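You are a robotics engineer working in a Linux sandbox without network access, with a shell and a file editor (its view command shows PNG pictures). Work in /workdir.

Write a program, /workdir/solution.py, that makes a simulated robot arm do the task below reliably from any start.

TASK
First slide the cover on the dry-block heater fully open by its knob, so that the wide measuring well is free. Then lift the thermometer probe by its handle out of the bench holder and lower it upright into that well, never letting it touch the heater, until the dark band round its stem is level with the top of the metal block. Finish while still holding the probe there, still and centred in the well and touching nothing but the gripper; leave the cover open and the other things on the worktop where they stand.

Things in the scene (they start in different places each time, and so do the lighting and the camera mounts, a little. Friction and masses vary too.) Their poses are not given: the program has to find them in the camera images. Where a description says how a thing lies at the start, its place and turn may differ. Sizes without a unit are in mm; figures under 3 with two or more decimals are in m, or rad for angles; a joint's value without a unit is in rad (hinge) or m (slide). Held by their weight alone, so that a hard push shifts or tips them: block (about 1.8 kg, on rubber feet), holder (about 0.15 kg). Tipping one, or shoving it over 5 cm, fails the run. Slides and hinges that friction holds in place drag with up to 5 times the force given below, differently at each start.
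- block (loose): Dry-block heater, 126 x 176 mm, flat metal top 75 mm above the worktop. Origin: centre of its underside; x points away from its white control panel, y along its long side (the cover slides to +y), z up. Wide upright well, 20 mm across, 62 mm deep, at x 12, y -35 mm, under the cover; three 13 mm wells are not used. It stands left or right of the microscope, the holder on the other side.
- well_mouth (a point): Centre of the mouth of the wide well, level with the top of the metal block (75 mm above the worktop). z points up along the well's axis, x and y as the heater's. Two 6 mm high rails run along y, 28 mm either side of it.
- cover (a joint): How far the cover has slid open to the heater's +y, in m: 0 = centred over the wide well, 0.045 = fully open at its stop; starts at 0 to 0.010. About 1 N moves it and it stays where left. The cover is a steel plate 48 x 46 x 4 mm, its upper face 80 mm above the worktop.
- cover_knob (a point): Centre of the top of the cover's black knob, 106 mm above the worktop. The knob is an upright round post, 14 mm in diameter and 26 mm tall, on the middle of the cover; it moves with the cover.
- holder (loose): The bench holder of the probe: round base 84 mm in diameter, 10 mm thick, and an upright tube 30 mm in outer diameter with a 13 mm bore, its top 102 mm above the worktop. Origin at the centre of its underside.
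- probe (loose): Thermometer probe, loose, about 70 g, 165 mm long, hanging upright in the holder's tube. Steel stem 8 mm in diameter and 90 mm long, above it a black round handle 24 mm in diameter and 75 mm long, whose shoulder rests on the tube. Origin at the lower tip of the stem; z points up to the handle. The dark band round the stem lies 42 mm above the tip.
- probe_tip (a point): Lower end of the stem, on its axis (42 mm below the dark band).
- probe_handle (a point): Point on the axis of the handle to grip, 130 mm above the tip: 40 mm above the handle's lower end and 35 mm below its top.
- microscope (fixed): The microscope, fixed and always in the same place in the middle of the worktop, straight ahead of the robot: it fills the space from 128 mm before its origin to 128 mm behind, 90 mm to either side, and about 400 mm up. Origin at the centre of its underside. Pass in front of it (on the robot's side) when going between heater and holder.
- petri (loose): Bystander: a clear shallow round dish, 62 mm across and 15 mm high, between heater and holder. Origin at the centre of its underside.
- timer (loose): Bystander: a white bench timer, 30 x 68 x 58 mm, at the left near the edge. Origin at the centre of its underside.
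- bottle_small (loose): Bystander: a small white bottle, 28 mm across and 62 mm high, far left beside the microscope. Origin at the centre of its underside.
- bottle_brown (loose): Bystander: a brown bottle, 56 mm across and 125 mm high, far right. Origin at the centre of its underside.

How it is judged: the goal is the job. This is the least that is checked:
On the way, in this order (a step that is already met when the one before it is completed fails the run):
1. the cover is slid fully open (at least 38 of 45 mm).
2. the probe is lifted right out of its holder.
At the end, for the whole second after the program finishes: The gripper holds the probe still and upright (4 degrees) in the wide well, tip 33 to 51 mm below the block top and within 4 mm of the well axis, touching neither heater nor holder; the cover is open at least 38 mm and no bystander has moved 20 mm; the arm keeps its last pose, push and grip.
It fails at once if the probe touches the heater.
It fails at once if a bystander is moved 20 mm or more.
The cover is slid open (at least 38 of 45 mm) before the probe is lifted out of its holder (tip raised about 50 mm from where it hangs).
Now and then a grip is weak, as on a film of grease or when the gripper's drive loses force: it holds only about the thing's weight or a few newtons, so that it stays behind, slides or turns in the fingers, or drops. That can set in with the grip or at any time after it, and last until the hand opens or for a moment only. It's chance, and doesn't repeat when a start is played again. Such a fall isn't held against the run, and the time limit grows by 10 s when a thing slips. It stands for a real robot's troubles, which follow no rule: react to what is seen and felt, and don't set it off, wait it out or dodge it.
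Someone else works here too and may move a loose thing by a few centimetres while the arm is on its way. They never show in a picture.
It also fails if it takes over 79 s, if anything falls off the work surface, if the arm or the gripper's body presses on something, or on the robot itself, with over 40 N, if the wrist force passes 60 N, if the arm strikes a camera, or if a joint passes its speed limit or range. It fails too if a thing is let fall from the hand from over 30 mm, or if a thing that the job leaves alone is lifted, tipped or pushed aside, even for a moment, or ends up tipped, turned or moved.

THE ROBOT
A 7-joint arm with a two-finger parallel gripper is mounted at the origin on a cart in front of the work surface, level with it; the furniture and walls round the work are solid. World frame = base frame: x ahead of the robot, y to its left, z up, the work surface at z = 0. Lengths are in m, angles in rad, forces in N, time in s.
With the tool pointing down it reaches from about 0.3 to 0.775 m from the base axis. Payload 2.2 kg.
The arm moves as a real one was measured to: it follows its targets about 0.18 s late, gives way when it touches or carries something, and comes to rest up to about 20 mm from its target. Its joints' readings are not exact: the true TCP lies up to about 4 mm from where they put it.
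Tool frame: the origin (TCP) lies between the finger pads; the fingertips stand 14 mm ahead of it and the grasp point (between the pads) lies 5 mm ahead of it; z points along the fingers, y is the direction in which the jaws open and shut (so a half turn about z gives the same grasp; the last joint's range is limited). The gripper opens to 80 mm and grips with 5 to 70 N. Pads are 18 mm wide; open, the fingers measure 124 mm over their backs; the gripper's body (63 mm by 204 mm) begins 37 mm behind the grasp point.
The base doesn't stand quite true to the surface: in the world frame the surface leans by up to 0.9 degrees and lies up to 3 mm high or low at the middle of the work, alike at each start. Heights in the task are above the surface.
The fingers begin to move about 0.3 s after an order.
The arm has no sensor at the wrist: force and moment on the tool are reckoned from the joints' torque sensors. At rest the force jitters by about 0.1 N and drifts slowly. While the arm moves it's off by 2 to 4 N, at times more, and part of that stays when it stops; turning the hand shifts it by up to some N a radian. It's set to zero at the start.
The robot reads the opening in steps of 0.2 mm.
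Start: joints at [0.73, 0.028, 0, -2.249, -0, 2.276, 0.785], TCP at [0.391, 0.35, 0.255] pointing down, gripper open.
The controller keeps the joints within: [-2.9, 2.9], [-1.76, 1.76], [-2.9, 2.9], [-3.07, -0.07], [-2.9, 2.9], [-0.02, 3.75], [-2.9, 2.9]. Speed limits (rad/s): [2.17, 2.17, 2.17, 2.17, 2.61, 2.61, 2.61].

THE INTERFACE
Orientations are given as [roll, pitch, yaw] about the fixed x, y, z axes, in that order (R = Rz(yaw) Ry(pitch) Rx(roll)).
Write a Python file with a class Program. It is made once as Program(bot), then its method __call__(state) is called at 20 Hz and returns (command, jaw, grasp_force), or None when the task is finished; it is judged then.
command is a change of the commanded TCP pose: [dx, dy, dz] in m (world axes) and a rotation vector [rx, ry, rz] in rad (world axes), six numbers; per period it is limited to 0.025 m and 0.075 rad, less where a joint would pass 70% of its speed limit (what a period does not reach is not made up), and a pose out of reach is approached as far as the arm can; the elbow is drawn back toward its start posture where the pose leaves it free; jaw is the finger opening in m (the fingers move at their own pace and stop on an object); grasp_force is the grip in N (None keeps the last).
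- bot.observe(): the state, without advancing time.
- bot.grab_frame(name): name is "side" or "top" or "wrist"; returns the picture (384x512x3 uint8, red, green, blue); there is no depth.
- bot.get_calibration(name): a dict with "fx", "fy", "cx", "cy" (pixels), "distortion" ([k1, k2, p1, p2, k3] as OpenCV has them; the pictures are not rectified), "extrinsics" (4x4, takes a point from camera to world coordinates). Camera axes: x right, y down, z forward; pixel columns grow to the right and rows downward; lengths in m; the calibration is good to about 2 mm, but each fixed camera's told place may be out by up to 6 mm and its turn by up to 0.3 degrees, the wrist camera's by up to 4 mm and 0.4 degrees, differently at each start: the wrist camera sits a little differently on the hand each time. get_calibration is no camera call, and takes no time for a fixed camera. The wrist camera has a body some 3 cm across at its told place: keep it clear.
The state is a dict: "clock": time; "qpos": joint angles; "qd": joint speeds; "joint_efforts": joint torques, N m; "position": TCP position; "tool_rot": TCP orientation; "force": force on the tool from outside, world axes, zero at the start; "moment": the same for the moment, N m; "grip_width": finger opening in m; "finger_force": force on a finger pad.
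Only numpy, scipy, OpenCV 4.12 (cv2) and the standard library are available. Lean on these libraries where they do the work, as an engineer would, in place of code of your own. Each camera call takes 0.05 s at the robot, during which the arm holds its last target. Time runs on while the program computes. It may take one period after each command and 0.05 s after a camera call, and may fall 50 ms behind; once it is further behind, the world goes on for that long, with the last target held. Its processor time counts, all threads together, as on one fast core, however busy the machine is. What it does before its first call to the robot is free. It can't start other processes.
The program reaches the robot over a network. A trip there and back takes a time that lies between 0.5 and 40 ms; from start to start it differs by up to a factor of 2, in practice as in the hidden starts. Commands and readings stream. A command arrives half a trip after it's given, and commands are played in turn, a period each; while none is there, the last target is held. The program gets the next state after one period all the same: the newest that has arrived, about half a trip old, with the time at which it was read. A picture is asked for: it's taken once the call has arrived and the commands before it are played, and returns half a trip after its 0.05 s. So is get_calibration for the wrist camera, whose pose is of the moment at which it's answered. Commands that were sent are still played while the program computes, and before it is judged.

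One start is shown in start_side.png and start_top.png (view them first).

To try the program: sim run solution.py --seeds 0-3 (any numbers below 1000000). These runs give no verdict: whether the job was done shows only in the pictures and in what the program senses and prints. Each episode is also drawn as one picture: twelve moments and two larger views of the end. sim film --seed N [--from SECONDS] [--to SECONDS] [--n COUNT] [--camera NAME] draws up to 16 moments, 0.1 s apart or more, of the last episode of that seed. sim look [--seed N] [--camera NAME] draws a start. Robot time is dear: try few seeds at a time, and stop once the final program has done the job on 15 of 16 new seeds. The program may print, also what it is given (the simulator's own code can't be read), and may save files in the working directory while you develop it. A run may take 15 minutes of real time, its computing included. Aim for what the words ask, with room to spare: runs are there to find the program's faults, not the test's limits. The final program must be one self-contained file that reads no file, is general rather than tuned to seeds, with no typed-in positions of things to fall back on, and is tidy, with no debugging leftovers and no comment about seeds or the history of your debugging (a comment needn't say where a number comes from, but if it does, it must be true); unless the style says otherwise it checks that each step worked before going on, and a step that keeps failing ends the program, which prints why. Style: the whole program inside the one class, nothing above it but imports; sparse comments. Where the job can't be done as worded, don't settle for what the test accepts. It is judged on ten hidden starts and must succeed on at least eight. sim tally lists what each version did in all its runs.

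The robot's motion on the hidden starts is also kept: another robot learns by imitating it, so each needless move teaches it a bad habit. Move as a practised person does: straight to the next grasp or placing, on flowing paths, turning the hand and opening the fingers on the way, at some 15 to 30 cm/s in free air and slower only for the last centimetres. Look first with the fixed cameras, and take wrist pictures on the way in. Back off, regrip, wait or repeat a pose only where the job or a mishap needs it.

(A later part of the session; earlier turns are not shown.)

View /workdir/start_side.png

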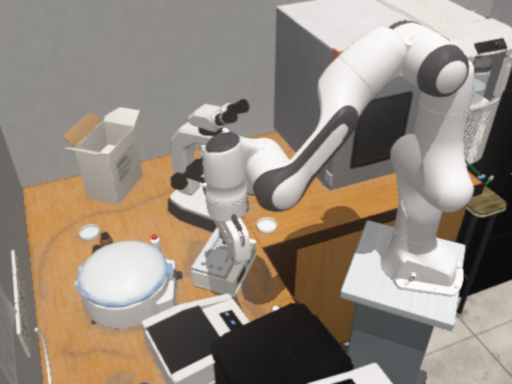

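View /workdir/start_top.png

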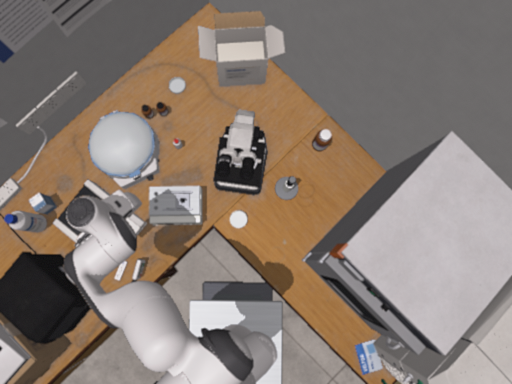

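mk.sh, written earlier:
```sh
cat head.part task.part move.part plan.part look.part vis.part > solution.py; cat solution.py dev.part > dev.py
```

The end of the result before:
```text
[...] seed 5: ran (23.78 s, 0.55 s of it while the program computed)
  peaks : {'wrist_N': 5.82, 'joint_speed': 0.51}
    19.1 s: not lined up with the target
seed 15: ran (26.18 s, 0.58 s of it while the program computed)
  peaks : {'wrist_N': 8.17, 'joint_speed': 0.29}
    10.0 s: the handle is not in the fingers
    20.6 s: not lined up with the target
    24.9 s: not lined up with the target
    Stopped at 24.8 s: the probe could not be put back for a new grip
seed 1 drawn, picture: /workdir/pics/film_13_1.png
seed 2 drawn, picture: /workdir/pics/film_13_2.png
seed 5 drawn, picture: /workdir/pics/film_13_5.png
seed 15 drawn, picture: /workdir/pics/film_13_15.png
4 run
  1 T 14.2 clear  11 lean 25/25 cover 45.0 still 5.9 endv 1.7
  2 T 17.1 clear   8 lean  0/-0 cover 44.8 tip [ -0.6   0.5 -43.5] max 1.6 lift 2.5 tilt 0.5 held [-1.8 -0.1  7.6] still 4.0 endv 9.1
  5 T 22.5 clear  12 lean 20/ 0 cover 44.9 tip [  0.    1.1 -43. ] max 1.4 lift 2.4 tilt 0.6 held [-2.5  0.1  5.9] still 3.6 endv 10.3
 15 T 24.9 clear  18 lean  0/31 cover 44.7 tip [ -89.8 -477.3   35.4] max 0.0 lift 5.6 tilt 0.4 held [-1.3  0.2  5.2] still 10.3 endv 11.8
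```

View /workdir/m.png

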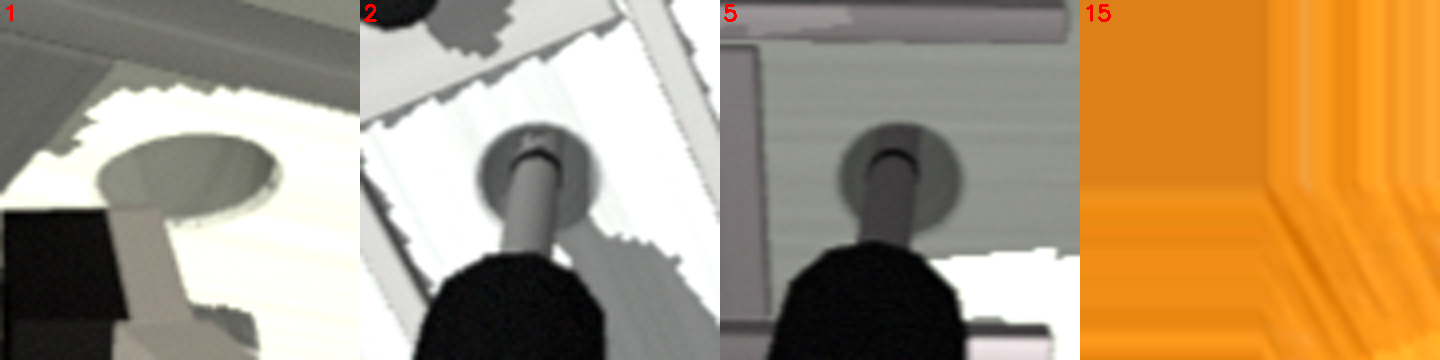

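```bash
cd /workdir; python3 -c "
from an import *
R=load(1);fits(R,0,8);I=[frame(R,i) for i in(3,4,5,6)]
R=load(15);print();fits(R,6,19);I+=[frame(R,i) for i in(9,11,12,13,18,20,22,23,25,27,30,34)]
mont(I,4);R=load(5);print();fits(R,15,20);curves(R)"
```

View /workdir/m.png

View /workdir/m2.png

```text
0 0.12 pad_ou -3.2 -2.9 -1.0 | 0.86 64
1 0.12 heater 518.9 -321.9 74.8 268.1 8.2 0.0 -0.0 | 0.99 88
1 0.12 holder 433.2 153.0 0.0 0.3 0.5 -0.1 0.0 | 0.79 86
2 3.52 heater 522.7 -330.8 73.9 265.5 7.9 -0.4 2.4 | 0.83 81
3 3.87 heater 523.1 -330.1 74.9 262.5 7.7 2.6 6.2 | 0.70 88
4 4.22 heater 523.0 -330.3 73.8 267.1 7.5 -0.4 5.2 | 0.74 88
5 4.57 heater 522.3 -330.5 74.0 265.3 7.4 -1.4 4.1 | 0.65 75
6 7.81 heater 521.8 -327.9 74.7 268.1 44.7 0.2 4.0 | 0.57 81
6 7.81 heater 521.8 -327.9 74.7 268.1 44.7 0.2 4.0 | 0.57 81

7 7.73 holder 387.2 -296.7 -1.9 0.0 -0.0 0.3 1.6 | 0.64 77
8 8.06 holder 388.5 -293.0 -0.7 -0.2 0.2 -4.9 -2.2 | 0.60 82
8 8.06 holder 388.5 -293.0 -0.7 -0.2 0.2 -4.9 -2.2 | 0.60 82
9 8.39 holder 388.0 -291.7 -0.9 0.1 -0.0 -4.5 10.1 | 0.70 86
10 8.72 holder 388.0 -290.4 -0.3 0.1 0.0 -7.6 17.7 | 0.87 86
11 9.96 probe_ -1.0 0.2 5.4 531.3 -1.9 | 0.61 46
11 9.96 probe_ -1.0 0.2 5.5 531.8 -1.9 | 0.63 46
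12 10.99 holder 388.5 -290.3 0.2 0.1 -0.0 -5.9 18.1 | 0.82 67
13 11.32 holder 389.2 -289.9 1.2 -0.1 -0.0 -4.2 18.2 | 0.81 77
14 11.64 holder 388.6 -289.8 0.7 0.1 -0.0 -0.3 12.3 | 0.79 86
15 11.97 holder 388.1 -290.0 0.1 0.1 0.0 -4.4 17.1 | 0.86 86
16 12.30 holder 387.8 -291.1 -0.9 0.1 -0.0 -7.8 19.0 | 0.86 86
17 13.38 probe_ -1.0 0.2 4.8 538.6 2.0 | 0.67 46
18 13.82 probe_ -1.2 0.2 5.0 543.6 3.4 | 0.65 46
19 14.24 probe_ -1.3 0.2 5.2 543.3 3.0 | 0.67 46
20 14.67 probe_ -1.2 0.3 4.3 504.6 8.8 | 0.85 46
20 14.67 probe_ -1.2 0.2 4.4 505.5 8.0 | 0.85 46
21 15.09 probe_ -1.2 0.3 4.3 505.2 9.0 | 0.85 46
21 15.09 probe_ -1.3 0.2 4.5 508.0 7.5 | 0.83 46
22 15.53 probe_ -1.1 0.2 4.2 503.8 8.3 | 0.85 46
22 15.53 probe_ -1.1 0.2 4.2 504.3 8.1 | 0.85 46
23 16.31 probe_ -1.0 0.3 4.1 503.5 9.2 | 0.85 46
23 16.31 probe_ -1.1 0.2 4.2 504.1 8.5 | 0.85 46
24 16.64 probe_ -1.2 0.3 4.4 505.5 8.6 | 0.85 46
24 16.64 probe_ -1.3 0.2 4.4 506.1 7.9 | 0.85 46
25 16.98 probe_ -1.2 0.2 4.5 513.7 7.4 | 0.78 46
25 16.98 probe_ -1.3 0.2 4.5 509.6 7.2 | 0.87 46
26 17.30 probe_ -1.2 0.2 4.5 512.6 7.0 | 0.78 46
26 17.30 probe_ -1.3 0.2 4.5 506.9 7.6 | 0.85 46
27 17.62 probe_ -1.2 0.2 4.3 505.9 8.5 | 0.85 46
27 17.62 probe_ -1.2 0.2 4.4 507.1 7.6 | 0.85 46
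28 17.95 probe_ -1.2 0.2 4.5 513.3 6.7 | 0.80 46
28 17.95 probe_ -1.2 0.2 4.4 506.7 7.6 | 0.85 46
29 18.28 probe_ -1.2 0.3 4.4 507.2 8.6 | 0.85 46
29 18.28 probe_ -1.2 0.2 4.4 506.9 8.2 | 0.85 46
30 18.62 probe_ -1.2 0.2 4.5 513.2 7.3 | 0.76 46
30 18.62 probe_ -1.2 0.2 4.4 505.5 8.0 | 0.85 46
31 18.95 probe_ -1.2 0.3 4.3 506.0 8.5 | 0.85 46
31 18.95 probe_ -1.3 0.2 4.6 513.2 6.7 | 0.83 46

14 15.27 probe_ -2.3 0.2 5.7 -3.0 -5.3 | 1.00 45
15 15.70 probe_ -2.4 0.2 5.7 -2.9 -4.7 | 1.00 45
16 16.13 probe_ -2.5 0.2 5.8 -2.5 -4.2 | 1.00 45
17 16.57 probe_ -2.4 0.3 5.7 -2.8 -4.0 | 1.00 45
18 16.99 probe_ -2.4 0.2 5.6 -2.9 -4.2 | 1.00 45
19 17.43 probe_ -2.4 0.2 5.8 -2.7 -4.6 | 0.96 45
20 17.86 probe_ -2.4 0.2 5.8 -2.8 -4.7 | 1.00 45
21 18.19 probe_ -2.5 0.2 5.8 -2.5 -4.5 | 1.00 45
21 18.19 heater 528.1 -256.4 75.0 -136.9 45.7 9.1 3.4 | 0.95 118
22 18.52 probe_ -2.5 0.2 5.8 -3.1 -4.4 | 1.00 45
22 18.52 heater 526.9 -254.1 74.6 -133.3 44.8 5.8 7.8 | 0.92 118
23 18.85 probe_ -2.5 0.2 5.9 -2.0 -4.4 | 1.00 45
23 18.85 heater 527.3 -254.4 74.9 -132.8 44.6 2.0 6.4 | 0.94 111
24 19.18 probe_ -2.5 0.2 5.9 -2.4 -4.4 | 1.00 45
24 19.18 heater 527.6 -254.6 75.2 -132.5 44.7 2.4 5.6 | 0.93 112
25 19.51 probe_ -2.5 0.2 5.9 -2.4 -4.3 | 1.00 45
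25 19.51 heater 527.5 -254.5 75.4 -133.2 44.7 2.0 4.3 | 0.92 111
26 19.83 probe_ -2.5 0.2 5.9 -2.8 -3.9 | 1.00 45
26 19.83 heater 527.6 -254.5 75.7 -132.9 44.7 3.1 5.0 | 0.94 110
```

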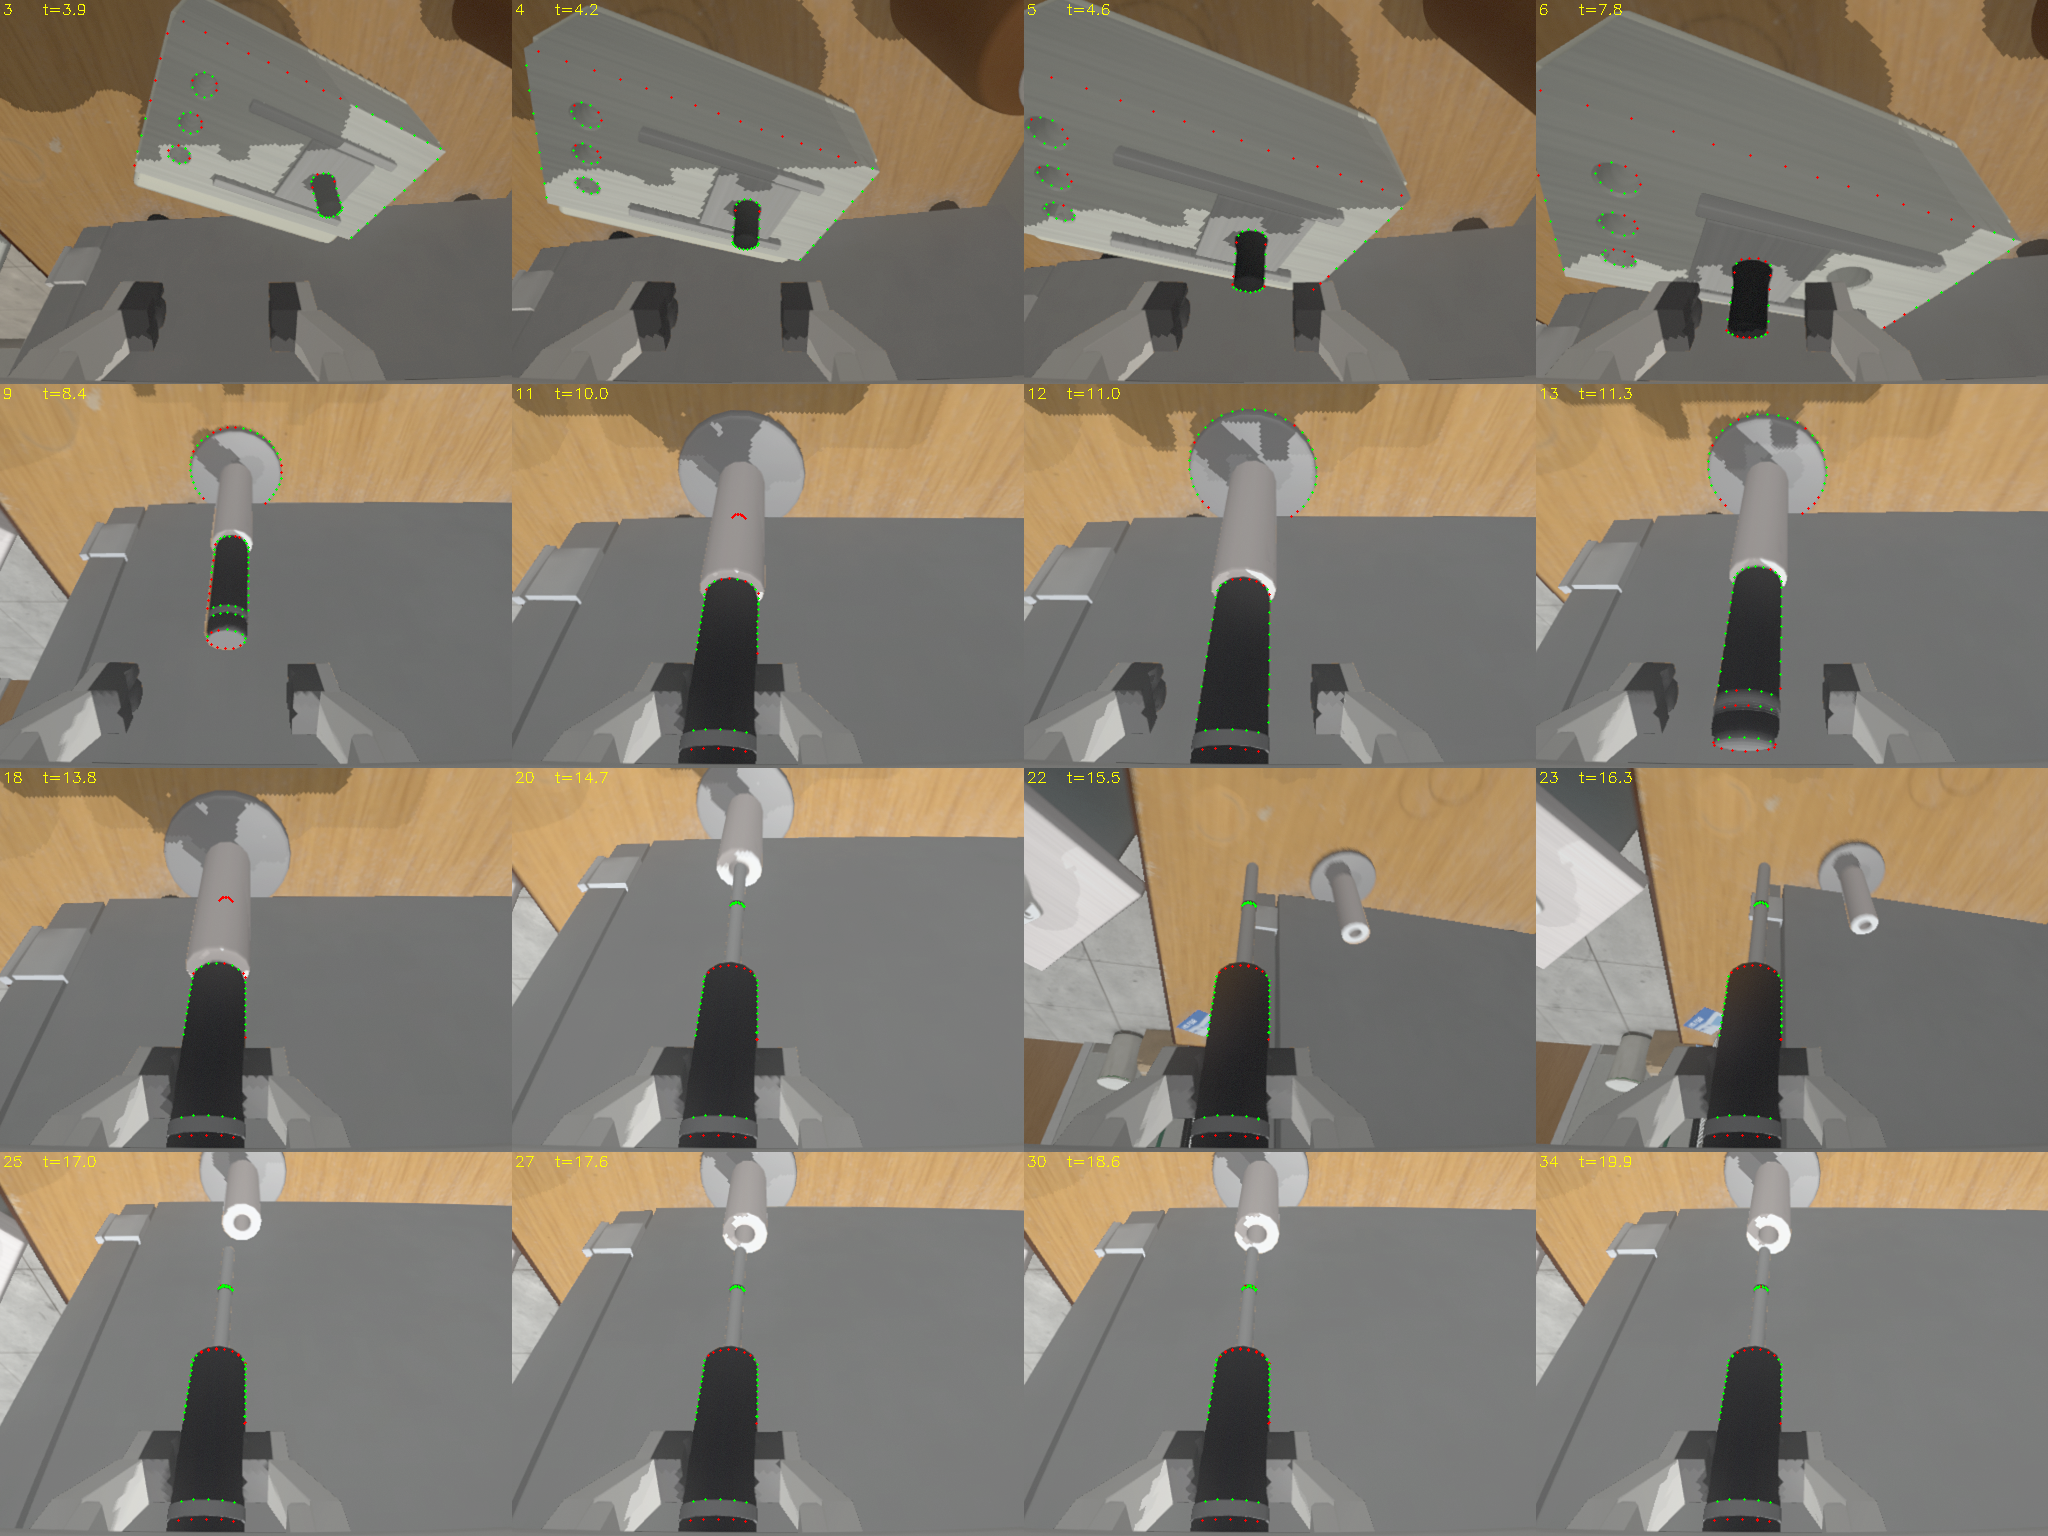

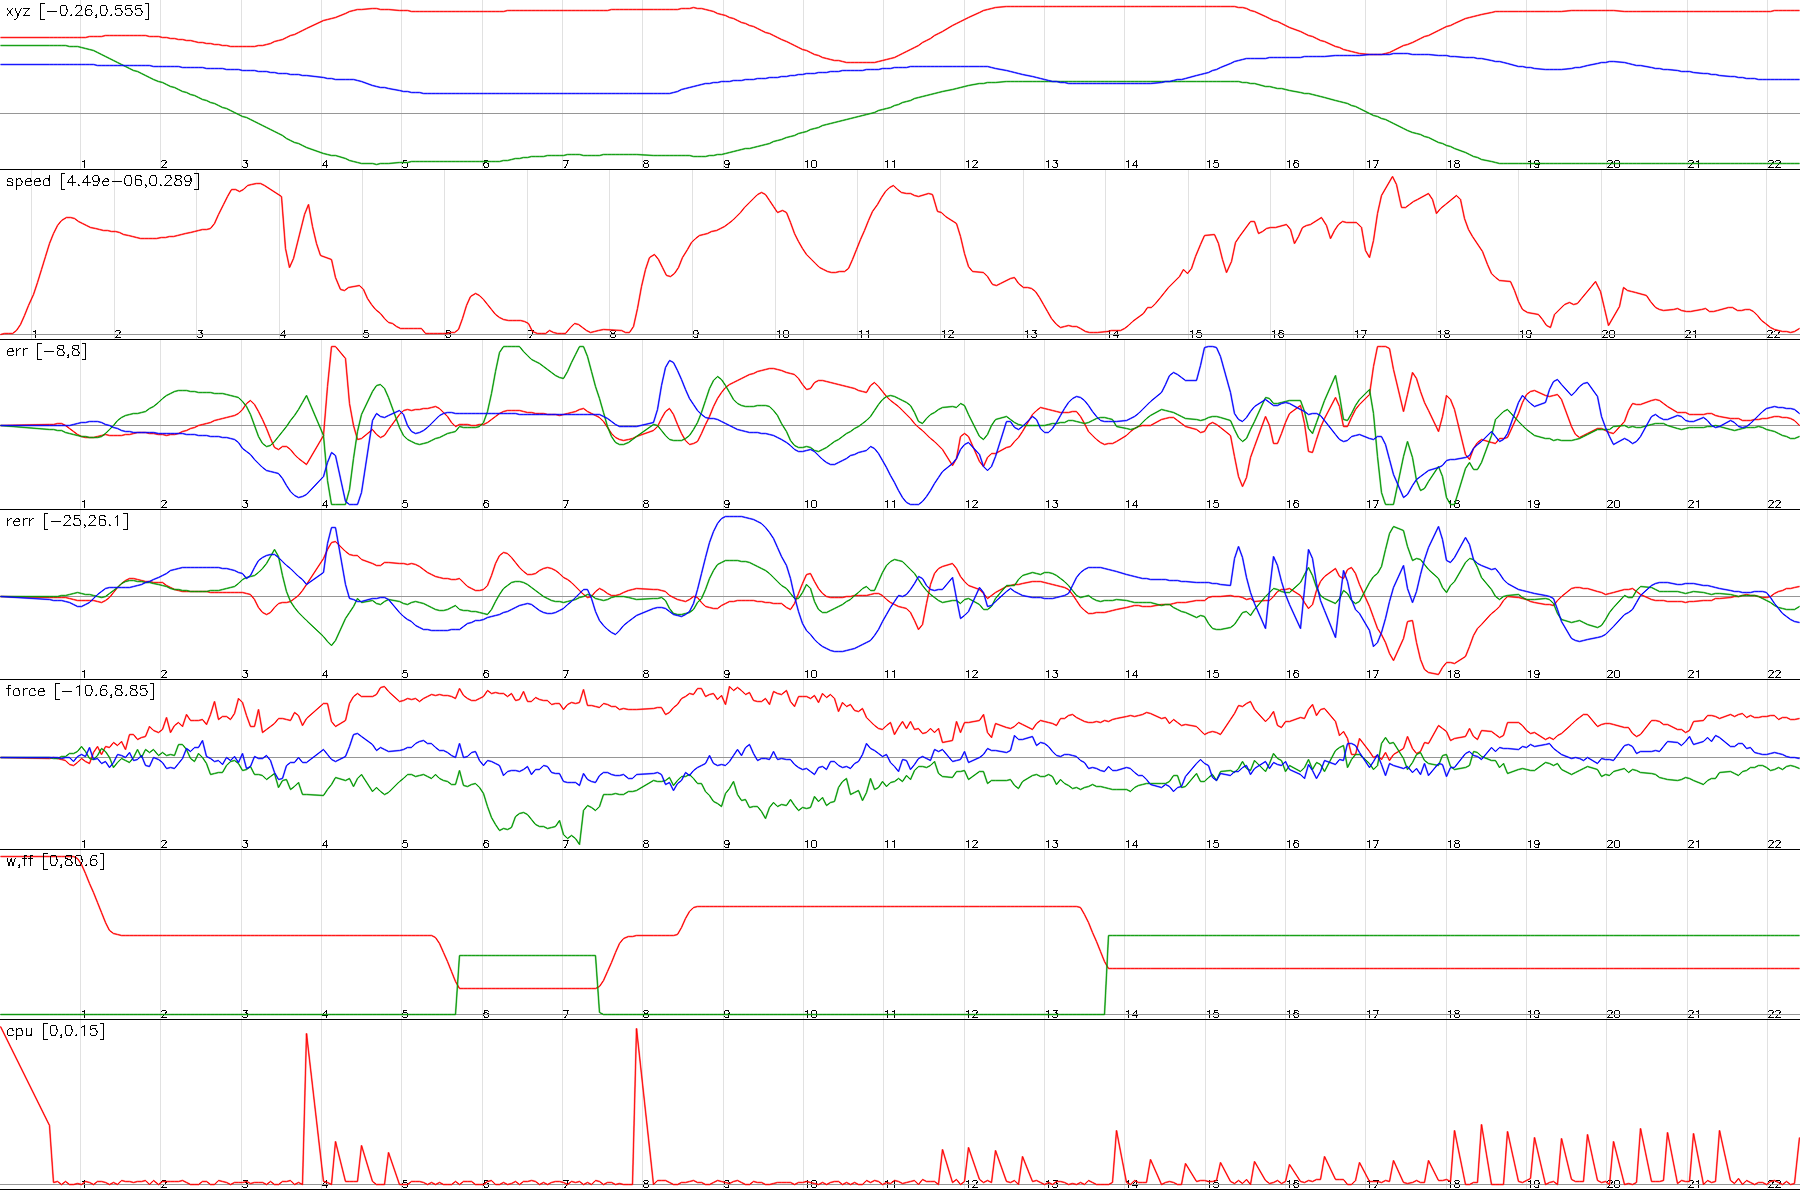

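```bash
cd /workdir; python3 - <<'E'
from ed import *
rep('bun2.py',"hs=([.0497,-.05,.12,.024,.097,.0012,.0066,.007,.0045,.029,.01],[.002]*11),os=([.0118,.094,.0106,.165,.0422,.1502,.1552],[.001]*7)","hs=([.0499,-.0507,.1203,.024,.0968,.002,.0065,.007,.0045,.029,.01,.0073,.007,.025,.031,-.026,.072],[.002]*17),os=([.0118,.0902,.0104,.165,.042,.1502,.1552,.0102,.012],[.001]*9)")
rep('bun2.py',"dq=([0]*7","dq=([0,0,0,0,.026,-.004,-.046]")
rep('bun2.py',"hi,rW=g('hs')","hi,rW,rf,rh,ri,ro,y0,y1=g('hs');eye=(u.pose[:3,3]-h[:3])@rot;k=[0,g((se,'k'))[0] if op else h[4]]")
rep('bun2.py',"[v.post((u.pose[:3,3]-h[:3])@rot,[0,g((se,'k'))[0] if op else h[4]],rk,lo,hi,0,4,6,10),","[v.post(eye,k,rk,.012,.028,0,4),v.post(eye,k,rf,lo,hi,0,0,8),v.post(eye,k,rh,lo,hi,0,0,0,8),*[v.line([a,y0,z],[a,y1,z],[s,0,0],0,6) for a,s in((ro,1),(ri,-1),(-ri,1),(-ro,-1)) for z in[.006*((eye[0]-a)*s<0)]],*[v.line([a-.002,y,z],[a+.002,y,z],[0,s,0],0,2) for a in(-.028,.028) for y,s in((y0,-1),(y1,1)) for z in[.006*((eye[1]-y)*s<0)]],")
rep('bun2.py',"rb,a,b=g('os')","rb,a,b,rf,rr=g('os')")
sub('bun2.py',"    return u,v.placed([v.post(eye,[0,0],r,lo","for reach","""    A,B,C=v.arc([0,0,a],rr,0,7,fa,1),v.arc([0,0,b],rr,0,7,fa,1),v.arc([0,0,-.012],rb,2,32,fa,2.4);A[:,6:9]=0,0,1;B[:,6:9]=0,0,-1;C[:,2]+=.01*(C[:,6:9]@eye<rb)
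    return u,v.placed([v.post(eye,[0,0],r,.1,.148,0,10),v.arc([0,0,lo],rf,0,10,fa,1.),v.arc([0,0,hc],rc,3,14),A,B,C],o,rot)
""")
rep('bun2.py',"float(sys.argv[3])",".03*(se in(4,16,22))");rep('bun2.py',"['share']>.7","['share']>.55")
rep('bun2.py',"add((se,'o'),O[-1][3]['pose'][:3]","add((se,'o'),(O or H)[-1][3]['pose'][:3]")
E
cat > fit2.py <<'E'
import os;os.environ['OPENBLAS_NUM_THREADS']='1'
from arm import *
import an
from multiprocessing import Pool
SE=eval(an.sys.argv[1]);dt=.01;DS=[]
for se in SE:
    S=[s for s in an.load(se)['s'] if s[1] is not None];Q=np.array([s[0]['qpos'] for s in S]);t=np.array([s[0]['clock'] for s in S]);G=np.array([s[0]['joint_efforts'] for s in S])
    q=Q[0].copy();QT=[]
    for s in S:
        for k in range(3):
            a,R,J=fk(q);Ji=np.linalg.pinv(J);q=q+Ji@np.r_[s[5]-a,Ro.from_matrix(s[6]@R.T).as_rotvec()]+(np.eye(7)-Ji@J)[:,2]*-q[2]*.03*(k==0)
        QT.append(q)
    QT=np.array(QT);tc=np.r_[t[1:]-.05,t[-1]+.01]
    touch=np.array([s[0]['grip_width']<.02 for s in S]);held=np.array([s[9] is not None for s in S])
    DS.append((t,Q,np.array([s[0]['qd'] for s in S]),G,np.c_[tc,tc+.0499].ravel(),np.stack([np.vstack([Q[0],QT[:-1]]),QT],1).reshape(-1,7),[(fk(q)[2],mass(q)) for q in Q],touch,held))
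G0=np.array([0,-35,0,21,0,2.4,0]);NX=NP+14+len(SE)
def one(a):
    d,X=a;t,Q,V,GT,kt,kq,JM,touch,held=DS[d];P=unpack(X[:,:NP]);n=len(X);q=np.tile(Q[0],(n,1));v=q*0;f=q.copy();out=[];i=0;T=np.arange(0,t[-1]+dt,dt);fr,bi=P['fr'],P['bias']
    G=np.stack([np.interp(T[:,None]-P['delay'][:,0]-.02*X[:,NP+14+d],kt,kq[:,j]) for j in range(7)],-1)
    for k,tt in enumerate(T):
        while i<len(t) and tt>=t[i]-1e-6:
            J,M=JM[i]
            if touch[max(i-2,0):i+2].any():q=q*0+Q[i];v=v*0+V[i]
            out.append(np.c_[(q-Q[i])@J.T*[1e3,1e3,1e3,200,200,200],(q-Q[i])*20]/(1+np.linalg.norm(J[:3]@V[i])/.15));K,M,A=mats(P,J,M,dt);ext=-.69*J[2]*held[i]
            P['fr']=np.maximum(fr+.03*X[:,NP:NP+7]*(abs(GT[i])-abs(G0)),0);P['bias']=bi+.03*X[:,NP+7:NP+14]*(GT[i]-G0);i+=1
        f+=(G[k]-f)*(1-np.exp(-dt/P['lp']));q,v=step(P,K,M,A,q,v,f,dt,ext)
    return np.hstack(out)
pool=Pool(3)
def res(X):return np.hstack(pool.map(one,[(d,X) for d in range(len(SE))])+[X*3])
x=np.r_[np.load('d/armx.npy'),np.zeros(NX-NP)]
for it in range(8):
    r=res(np.vstack([x,x+np.eye(NX)*.02]));Jc=(r[1:]-r[0]).T/.02;print(it,r[0,:-NX].reshape(-1,13).std(0)[:6],flush=True)
    C=np.array([x-np.linalg.solve(Jc.T@Jc+l*np.eye(NX),Jc.T@r[0]) for l in(0,10,100,1e3,1e4,1e9)]);x=C[(res(C)**2).sum(1).argmin()]
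print(unpack(x[:NP]),.03*x[NP:NP+14],.02*x[NP+14:],[one((d,x[None])).reshape(-1,13).std(0)[:3] for d in range(len(SE))]);np.save('d/armx2.npy',x[:NP])
E
python3 bun2.py 1,2,5,15,22 1e-6 > b1.txt & python3 fit2.py 0,1,2,5,15,16; wait; cat b1.txt
```

```text
0 [0.9318 1.0893 0.6407 0.7301 0.4767 0.9007]
1 [0.6209 0.7509 0.5621 0.5197 0.3393 0.3465]
2 [0.5447 0.6398 0.5585 0.5051 0.3499 0.3363]
3 [0.5479 0.6268 0.5575 0.5023 0.3526 0.3354]
4 [0.5483 0.6152 0.5558 0.4991 0.3536 0.3309]
5 [0.5472 0.6111 0.5574 0.4986 0.3546 0.3257]
6 [0.5466 0.61   0.5565 0.4986 0.3548 0.3254]
7 [0.5463 0.6097 0.5572 0.4987 0.3548 0.3243]
{'Kq': array([108.5003,  35.2393,  73.5517,  18.4421,  38.5763,  44.462 ,   7.4951]), 'Dq': array([14.3533,  6.7196, 10.6533,  5.5482,  4.3921,  5.2179,  0.9555]), 'Kx': array([302.9016,  10.776 ]), 'Dx': array([28.6709,  1.5933]), 'fr': array([0.9939, 1.0153, 0.5362, 0.7764, 0.8866, 1.0032, 0.3554]), 'bias': array([-0.7031, -0.4813, -0.1866,  0.5807, -0.1905, -0.591 , -0.0174]), 'arm': array([0.1712, 0.0812]), 'delay': array([0.0729]), 'lp': array([0.0132]), 'ns': array([0.03])} [ 0.0082  0.0004 -0.0262 -0.0108  0.0153  0.0028  0.0049  0.01   -0.0011  0.0258 -0.012   0.0249  0.006   0.009 ] [-0.0037  0.0136  0.003  -0.006  -0.0051  0.0033] [array([0.3954, 0.4537, 0.3927]), array([0.6855, 0.5686, 0.9655]), array([0.3761, 0.5262, 0.3146]), array([0.6751, 0.5795, 0.4599]), array([0.4297, 0.6595, 0.4018]), array([0.5105, 0.6959, 0.4808])]
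0.35762587534548096 0.822178002894356
dq [ -0.8  -2.5  -3.7   1.4  27.4  -3.7 -49.3]
cr [ 1.2 -2.5 -0.8]
intr [ 0. -0. -0. -0.]
dt [-4.9]
hs [ 50.5 -50.8 120.7  24.1  97.2   2.6   6.6   6.9   5.7  28.7  10.3   8.    6.6  25.6  31.6 -26.2  72.4]
os [ 11.7  91.2  10.4 165.3  41.5 149.9 155.3  10.9  11.8]
ct [-0.3 -1.3  0. ]
(1, 'h') [ 520.1 -330.2   76.4  264.     5.4    7.2    0.1]
(1, 'o') [ 521.7 -328.    74.7]
(1, 'c') [ 2.3 -0.2 -0.7  0.1 -0.1 -0. ]
(1, 'k') [45.2]
(2, 'h') [ 471.9  152.9   78.  -248.     6.2   -2.3    0.4]
(2, 'o') [ 503.4 -225.2    2.8]
(2, 'c') [ 0.7 -0.5 -1.3  0.  -0.2  0. ]
(2, 'k') [44.7]
(5, 'h') [ 526.6 -255.5   76.4 -135.6    9.9    2.3    0.4]
(5, 'o') [553.5 169.2   0.8]
(5, 'c') [ 0.7 -0.3  1.6 -0.1  0.1  0. ]
(5, 'k') [45.2]
(15, 'h') [ 479.3  184.6   77.6 -274.8    9.8    8.7    0.4]
(15, 'o') [ 386.5 -291.5   -0.7]
(15, 'c') [ 3.3  6.9 -2.  -0.  -0.   0. ]
(15, 'k') [44.9]
(22, 'h') [ 426.6 -218.2   76.3   88.5    2.9   -3.    -5.3]
(22, 'o') [519.3 247.2   1.4]
(22, 'c') [-6.8 -6.1  2.4 -0.  -0.  -0. ]
(22, 'k') [44.8]
```

```bash
cd /workdir; python3 - <<'E'
from ed import *
sub('vis.part',"    def post(","    @staticmethod\n    def placed",'''    def post(self, eye, radius, low, high, foot, count):
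        """The near rim of a dark upright cylinder's foot (radius, height), and its two sides from low to high."""
        facing = np.arctan2(eye[1], eye[0])
        half = np.arccos(radius / max(norm(eye[:2]), 1.01 * radius))
        parts = [self.arc([0, 0, foot[1]], foot[0], self.DARK, count, facing, 0.75 * half)]
        for angle in (facing - half, facing + half):
            out = np.array([np.cos(angle), np.sin(angle), 0])
            parts.append(self.line(radius * out + [0, 0, low], radius * out + [0, 0, high], out, self.DARK, count))
        return parts

''')
sub('vis.part',"    def heater_outline","    @staticmethod\n    def holder_axes",'''    def heater_outline(self, pose, eye):
        """pose: well mouth (3), yaw, cover travel, tilt (2). The knob comes first."""
        rot = self.heater_axes(pose)
        eye = (eye - pose[:3]) @ rot
        knob = self.post(eye - [0, pose[4], 0], 0.0069, 0.015, 0.028, (0.008, 0.0057), 6)
        knob.append(self.arc([0, 0, 0.0287], 0.0067, self.DARK, 8, np.arctan2(pose[4] - eye[1], -eye[0]), 1.3))
        parts = [self.placed(knob, [0, pose[4], 0], np.eye(3)), self.plate, self.rails.copy()]
        parts[-1][:, 2] = 0.006 * (np.sum((eye - self.rails[:, :3]) * self.rails[:, 6:9], axis=1) < 0)
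        return self.placed(parts + [self.well] * self.well_shows, pose[:3], rot)

    def draw_heater(self):
        """The fixed edges on top of the heater, with the mouth of the wide well as origin."""
        side, near, far = 0.0502, -0.0507, 0.1205
        self.plate = np.vstack([self.line([side, near, 0], [side, far, 0], [1, 0, 0], self.LIGHT, 12),
                                self.line([-0.046, near, 0], [side, near, 0], [0, -1, 0], self.LIGHT, 10),
                                self.line([-0.046, far, 0], [side, far, 0], [0, 1, 0], self.LIGHT, 8)]
                               + [self.arc([0.0023 + x, 0.097, 0], 0.0065, self.DARK, 10) for x in (-0.024, 0, 0.024)])
        self.rails = np.vstack([edge for x in (-0.0283, 0.0283) for out, y in ((-1, -0.026), (1, 0.072)) for edge in (
            self.line([x + 0.003 * out, -0.026, 0], [x + 0.003 * out, 0.072, 0], [out, 0, 0], self.DARK, 5),
            self.line([x - 0.002, y, 0], [x + 0.002, y, 0], [0, out, 0], self.DARK, 2))])
        self.well = self.arc([0, 0, 0], 0.0101, self.DARK, 30)

''')
rep('head.part',"        self.steps =","        self.draw_heater()\n        self.steps =")
rep('vis.part',"[self.post(eye, [0, 0], 0.0117, 0.0935, upto, self.DARK, 10, 10)]","self.post(eye, 0.0117, 0.097, upto, (0.0109, 0.0912), 10)")
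rep('vis.part',"((0.1502, 1), (0.1552, -1))","((0.15, 1), (0.1552, -1))");rep('vis.part',"0.1645]","0.165]")
rep('vis.part',"""self.arc([0, 0, 0.005], 0.0422, self.GREY, 32, np.arctan2(eye[1], eye[0]), 2.4))
""","""self.arc([0, 0, 0], 0.0417, self.GREY, 32, np.arctan2(eye[1], eye[0]), 2.4))
        parts[-1][:, 2] = 0.01 * (parts[-1][:, 6:9] @ eye < 0.042)
""")
rep('vis.part',"(peak > 8)","(peak > 6)")
rep('look.part',"if fit.share > 0.6 and fit.matched[:24].sum() >= 9:","if fit.share > 0.5 and fit.matched[:26].sum() >= 0.55 * max(fit.visible[:26].sum(), 16):")
sub('head.part',"    STIFFNESS","    LAG",'''    STIFFNESS, TOOL_STIFFNESS = np.array([108, 35, 74, 18, 39, 44, 7.5]), np.repeat([303, 10.8], 3)
    DAMPING, TOOL_DAMPING = np.array([14.4, 6.7, 10.7, 5.5, 4.4, 5.2, 0.96]), np.repeat([29, 1.6], 3)
    INERTIA, WRIST_MASS = np.array([0.27, 0.6, 0.18, 0.15, 0.09, 0.09, 0.08]), 4.5
    FRICTION = np.array([0.99, 1.01, 0.54, 0.78, 0.89, 1.0, 0.35])
    SAG = np.array([-0.7, -0.48, -0.19, 0.58, -0.19, -0.59, -0.02])
''')
rep('move.part',"np.repeat([357, 16], 3)","self.TOOL_STIFFNESS");rep('move.part',"np.repeat([29, 2.5], 3)","self.TOOL_DAMPING")
rep('move.part',"self.ACC * (5.5 * at_wrist[:3].T @ at_wrist[:3] @ accels + self.INERTIA * accels)","self.WRIST_MASS * at_wrist[:3].T @ at_wrist[:3] @ accels + self.INERTIA * accels")
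rep('move.part',"+ self.SAG)","+ self.SAG + 0.7 * (self.held is not None) * jac[2])")
rep('move.part',"miss > 2 * tolerance):","left < gate and miss > 2.5 * tolerance):")
rep('move.part','''            if not passed and left < gate + 0.012:
''','''            if gate < left < gate + 0.012 or (left <= gate and not passed):
''')
rep('mock.py',"armx.npy","armx2.npy");rep('mock.py',"[*L[i,3:],0,0,0]","[*L[i,3:],0,0,0,0,0]")
rep('mock.py',"        def track_heater(s,v):return True\n","        look_past_fingers=look\n        def search(s,*a):return s.heater+[0,0,0,0,.04,0,0]\n        def track_heater(s,*v,**k):return True\n")
E
sh mk.sh; cat > rp.py <<'E'
import os;os.environ['OPENBLAS_NUM_THREADS']='1'
from an import *
import time
class P(solution.Program):
    def look(s):return s.w
    def refine(s,*a,**k):s.f=super().refine(*a,**k);return s.f
def setup(R,l):
    i,pose,M,st,h,o,held,ws=l;p=P(None);p.note(st);p.mount=M;p.heater,p.holder,p.held,p.well_shows=h,o,held,bool(ws);p.w=p.view_of(*R['v'][i]);p.w.pose=pose;return p,p.look_past_fingers()
if __name__=='__main__':
  rg=np.random.default_rng(0)
  for se in eval(sys.argv[1]):
    R=load(se);out={'heater':[],'holder':[],'probe':[]};bad=[];pp=[]
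    for l in R['l'][1:]:
        for n in {f[2].split('_')[0] for f in R['f'] if f[0]==l[0]}:
            p,w=setup(R,l);ok=getattr(p,'track_'+n)(w);f=p.f;out[n].append('%d%s%.0f/%d'%(l[0],':' if ok else '!',f.share*100,f.matched[:26].sum()))
            if ok and n=='probe':pp.append(np.r_[p.held,p.tip_in_hand(p.held)])
            if ok:
                p,w=setup(R,l);a=rg.uniform(0,7);d=f.pose.copy()
                if n=='probe':s=rg.uniform(0,.006);d[:3]-=s*p.probe_axes(d)[:,2];d[3]+=rg.uniform(-.3,.3);p.held=d
                else:
                    d[:2]+=rg.uniform(.008,.045)*np.array([np.cos(a),np.sin(a)]);d[3]+=rg.uniform(-.2,.2)*(n=='heater');setattr(p,n,d)
                ok=getattr(p,'track_'+n)(w);e=norm(p.f.pose[:3]-f.pose[:3])+(n=='probe')*.13*abs(p.f.pose[3]-f.pose[3])
                if not ok or e>.002:bad.append((l[0],n,bool(ok),round(float(e)*1e3,1)))
    print(se,*[k+' '+' '.join(o) for k,o in out.items()],bad,sep='\n  ')
    if pp:print('  ',(np.mean(pp,0)*1e3).round(1),(np.std(pp,0)*1e3).round(1),[(s[9]*1e3).round(1) for s in R['s'] if s[9] is not None][0],[(l[6]*1e3).round(1) for l in R['l'] if l[6] is not None][0])
E
python3 rp.py 1,2,4,5,15,16,22
python3 mock.py "[{}]+[{k:v} for k,vs in dict(GAIN_P=[0,.5],GAIN_I=[.5,2],GAIN_F=[1,6],PLAY=[.0008,.003],V1=[.05,.2],V0=[.01]).items() for v in vs]"
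```

```text
1
  heater 2:81/25 3:77/25 4:78/26 5:74/24 6!67/0 7:64/18 8:77/24 9:79/26 10:63/18 11:64/18 12:78/25 13:78/26 14:66/18
  holder 
  probe 
  []
2
  heater 2:94/26 3:89/26 4:87/26 5:89/26 6!60/2 20:92/26 21:90/20 22:91/22 23:92/24 24:89/24 25:93/25 26:88/23 27:82/24 28:86/26
  holder 7:94/26 8:91/24 9:92/26 10:91/26
  probe 11!68/14 12!66/13 13!68/14 14:98/26 15:98/26 16:98/26 17:95/26 18:95/26 19:96/26 20:96/25 21:96/25 22:98/26 23:98/26 24:98/26 25:95/26 26:98/26 27:98/26 28:98/26
  [(22, 'probe', True, 2.1)]
   [ -2.   -0.1   4.9   1.8   0.4  -1.8  -0.2 141.9] [0.1 0.  1.  0.9 1.3 0.  0.2 1. ] [-1.8 -0.1  4.4  3.1  2.9] [-1.4  0.   4.3  6.9  0. ]
4
  heater 2:92/26 3:87/26 4:87/26 5:90/26 6!58/2
  holder 7:99/26 8:95/25 9:99/26 10:99/26
  probe 11!72/14 12!68/12 13:100/26 14:100/26 15:100/26 16:100/26 17:100/26 18:98/26
  []
   [ -1.1   0.    3.6  -8.8   7.6  -2.3  -1.  140.6] [0.1 0.  0.1 1.5 0.3 0.1 0.  0.1] [-1.2 -0.   4.1 -1.2  4.1] [-0.9  0.   3.6  6.5  0. ]
5
  heater 2!48/0 3:96/26 4:89/26 5:85/26 6!73/1 21:88/24 22:90/26 23:93/26 24:93/26 25:92/26 26:94/26 27:92/26 28:93/26 29:94/26 30:95/26 31:98/26 32:95/26
  holder 7:90/26 8:92/25 9:97/26 10:97/26
  probe 11!73/14 12!70/14 13!63/9 14:100/26 15:100/26 16:100/26 17:100/26 18:100/26 19:95/24 20:100/26 21:100/26 22:100/26 23:100/26 24:100/26 25:100/26 26:100/26 27:100/26 28:100/26 29:100/26 30:100/26 31:100/26 32:100/26
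  [(30, 'probe', True, 2.7)]
   [ -2.6   0.2   5.8  -1.7  -4.4  -2.8   0.8 142.8] [0.1 0.  0.1 0.4 0.4 0.  0.1 0.1] [-2.   0.3  5.2 -4.4 -4.7] [-1.7  0.   4.6  3.4  0. ]
15
  heater 2:65/15 3!50/14 4:89/26 5:86/26 6!66/1
  holder 7!57/11 8!61/12 9:83/26 10:78/26 12:76/26 13:90/25 14:90/26 15:81/25 16:85/26
  probe 11!74/14 17!74/14 18!74/14 19!74/14 20:100/26 21:100/26 22:100/26 23:100/26 24:100/26 25:98/25 26:98/25 27:98/25 28:100/26 29:98/25 30:100/26 31:100/26 32:100/26 33:100/26 34:100/26 35:100/26 36:96/24 37:100/26 38:100/26 39:98/25 40:100/26 41:100/26 42:98/25 43:100/26 44:100/26 45:100/26 46:100/26 47:98/25 48:98/25 49:98/25
  [(27, 'probe', True, 2.8), (37, 'probe', True, 2.4), (39, 'probe', True, 2.0), (42, 'probe', True, 2.8), (48, 'probe', True, 2.4)]
   [ -1.1   0.3   4.1 506.    8.7  65.3  -0.9 123.9] [0.  0.  0.1 1.  0.3 0.1 0.  0. ] [ -0.6   0.    5.1 522.7   0. ] [ -0.6   0.    5.1 522.7   0. ]
16
  heater 2:73/13 3:77/25 4:90/26 5:88/26 6!73/0
  holder 7!31/0 8:84/25 9:97/26 10:93/26
  probe 11!67/14 12!64/13 13:93/26 14:93/26 15:93/26 16:93/26 17:91/25 18:93/26
  []
   [ -1.5  -0.2   4.2  -9.3   6.4  -2.8  -1.1 141.2] [0.  0.  0.  0.4 0.5 0.  0.1 0. ] [-1.9 -0.2  4.9  0.3  4.5] [-1.9  0.   4.7 -2.8  0. ]
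22
  heater 2:94/26 3:89/22 4:92/26 5:92/26 6!90/0
  holder 7!35/0 8:85/25 9:100/26 10:94/26
  probe 11!68/14 12!69/14 13:95/26 14:98/26 15:96/26 16:100/26 17:98/26 18:93/25
  []
   [ -1.7  -0.2   4.3  -2.5   4.6  -2.   -0.8 141.3] [0.1 0.  0.2 2.5 0.7 0.2 0.1 0.2] [-2.  -0.2  4.9  4.4  3.1] [-1.7  0.   4.7 -1.3  0. ]
time grasp lift ins final z drift clear
{} [16.9  0.8  2.2  0.8  0.6  0.5 29.5  9.8] [20.1  1.4  4.2  1.1  0.9  1.2 38.1] -8.0
{'GAIN_P': 0} [16.9  0.8  2.2  0.9  0.7  0.5 29.9  9.7] [20.1  1.3  3.6  1.4  0.9  1.3 38.1] -8.0
{'GAIN_P': 0.5} [16.9  0.7  1.9  0.7  0.4  0.4 29.8 10. ] [20.1  1.3  3.2  0.9  0.7  1.1 38.2] -7.0
{'GAIN_I': 0.5} [16.9  0.8  2.1  0.9  0.5  0.3 30.6  9.9] [20.1  1.3  3.9  1.5  0.9  1.  38.2] -7.0
{'GAIN_I': 2} [16.9  0.9  2.3  0.8  0.4  0.7 29.5  9.9] [20.2  1.8  3.6  1.1  0.7  1.4 38. ] -7.0
{'GAIN_F': 1} [17.   1.   2.6  0.8  0.5  0.4 29.3  9.7] [20.1  1.7  5.1  1.3  0.9  1.1 37.1] -8.0
{'GAIN_F': 6} [16.9  0.7  2.1  0.8  0.6  0.5 28.8  9.8] [20.2  1.3  3.1  1.   0.9  1.  38.2] -8.0
{'PLAY': 0.0008} [16.9  0.8  1.9  0.8  0.6  0.5 28.9  9.9] [20.2  1.5  3.   1.1  0.9  0.9 38.2] -7.0
{'PLAY': 0.003} [16.9  0.9  2.4  0.8  0.5  0.4 30.4  9.8] [20.1  1.3  4.1  1.3  0.8  1.1 38.2] -8.0
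{'V1': 0.05} [16.9  0.7  2.2  0.8  0.5  0.5 29.8  9.8] [20.2  1.2  4.2  1.2  0.8  1.  35.7] -7.0
{'V1': 0.2} [16.9  0.9  2.1  0.9  0.8  1.2 29.3 10. ] [20.2  1.5  3.7  1.2  1.1  1.7 37.7] -8.0
{'V0': 0.01} [16.9  0.8  2.2  0.8  0.6  0.5 29.5  9.9] [20.1  1.3  4.2  1.1  0.9  1.4 38. ] -7.0
```

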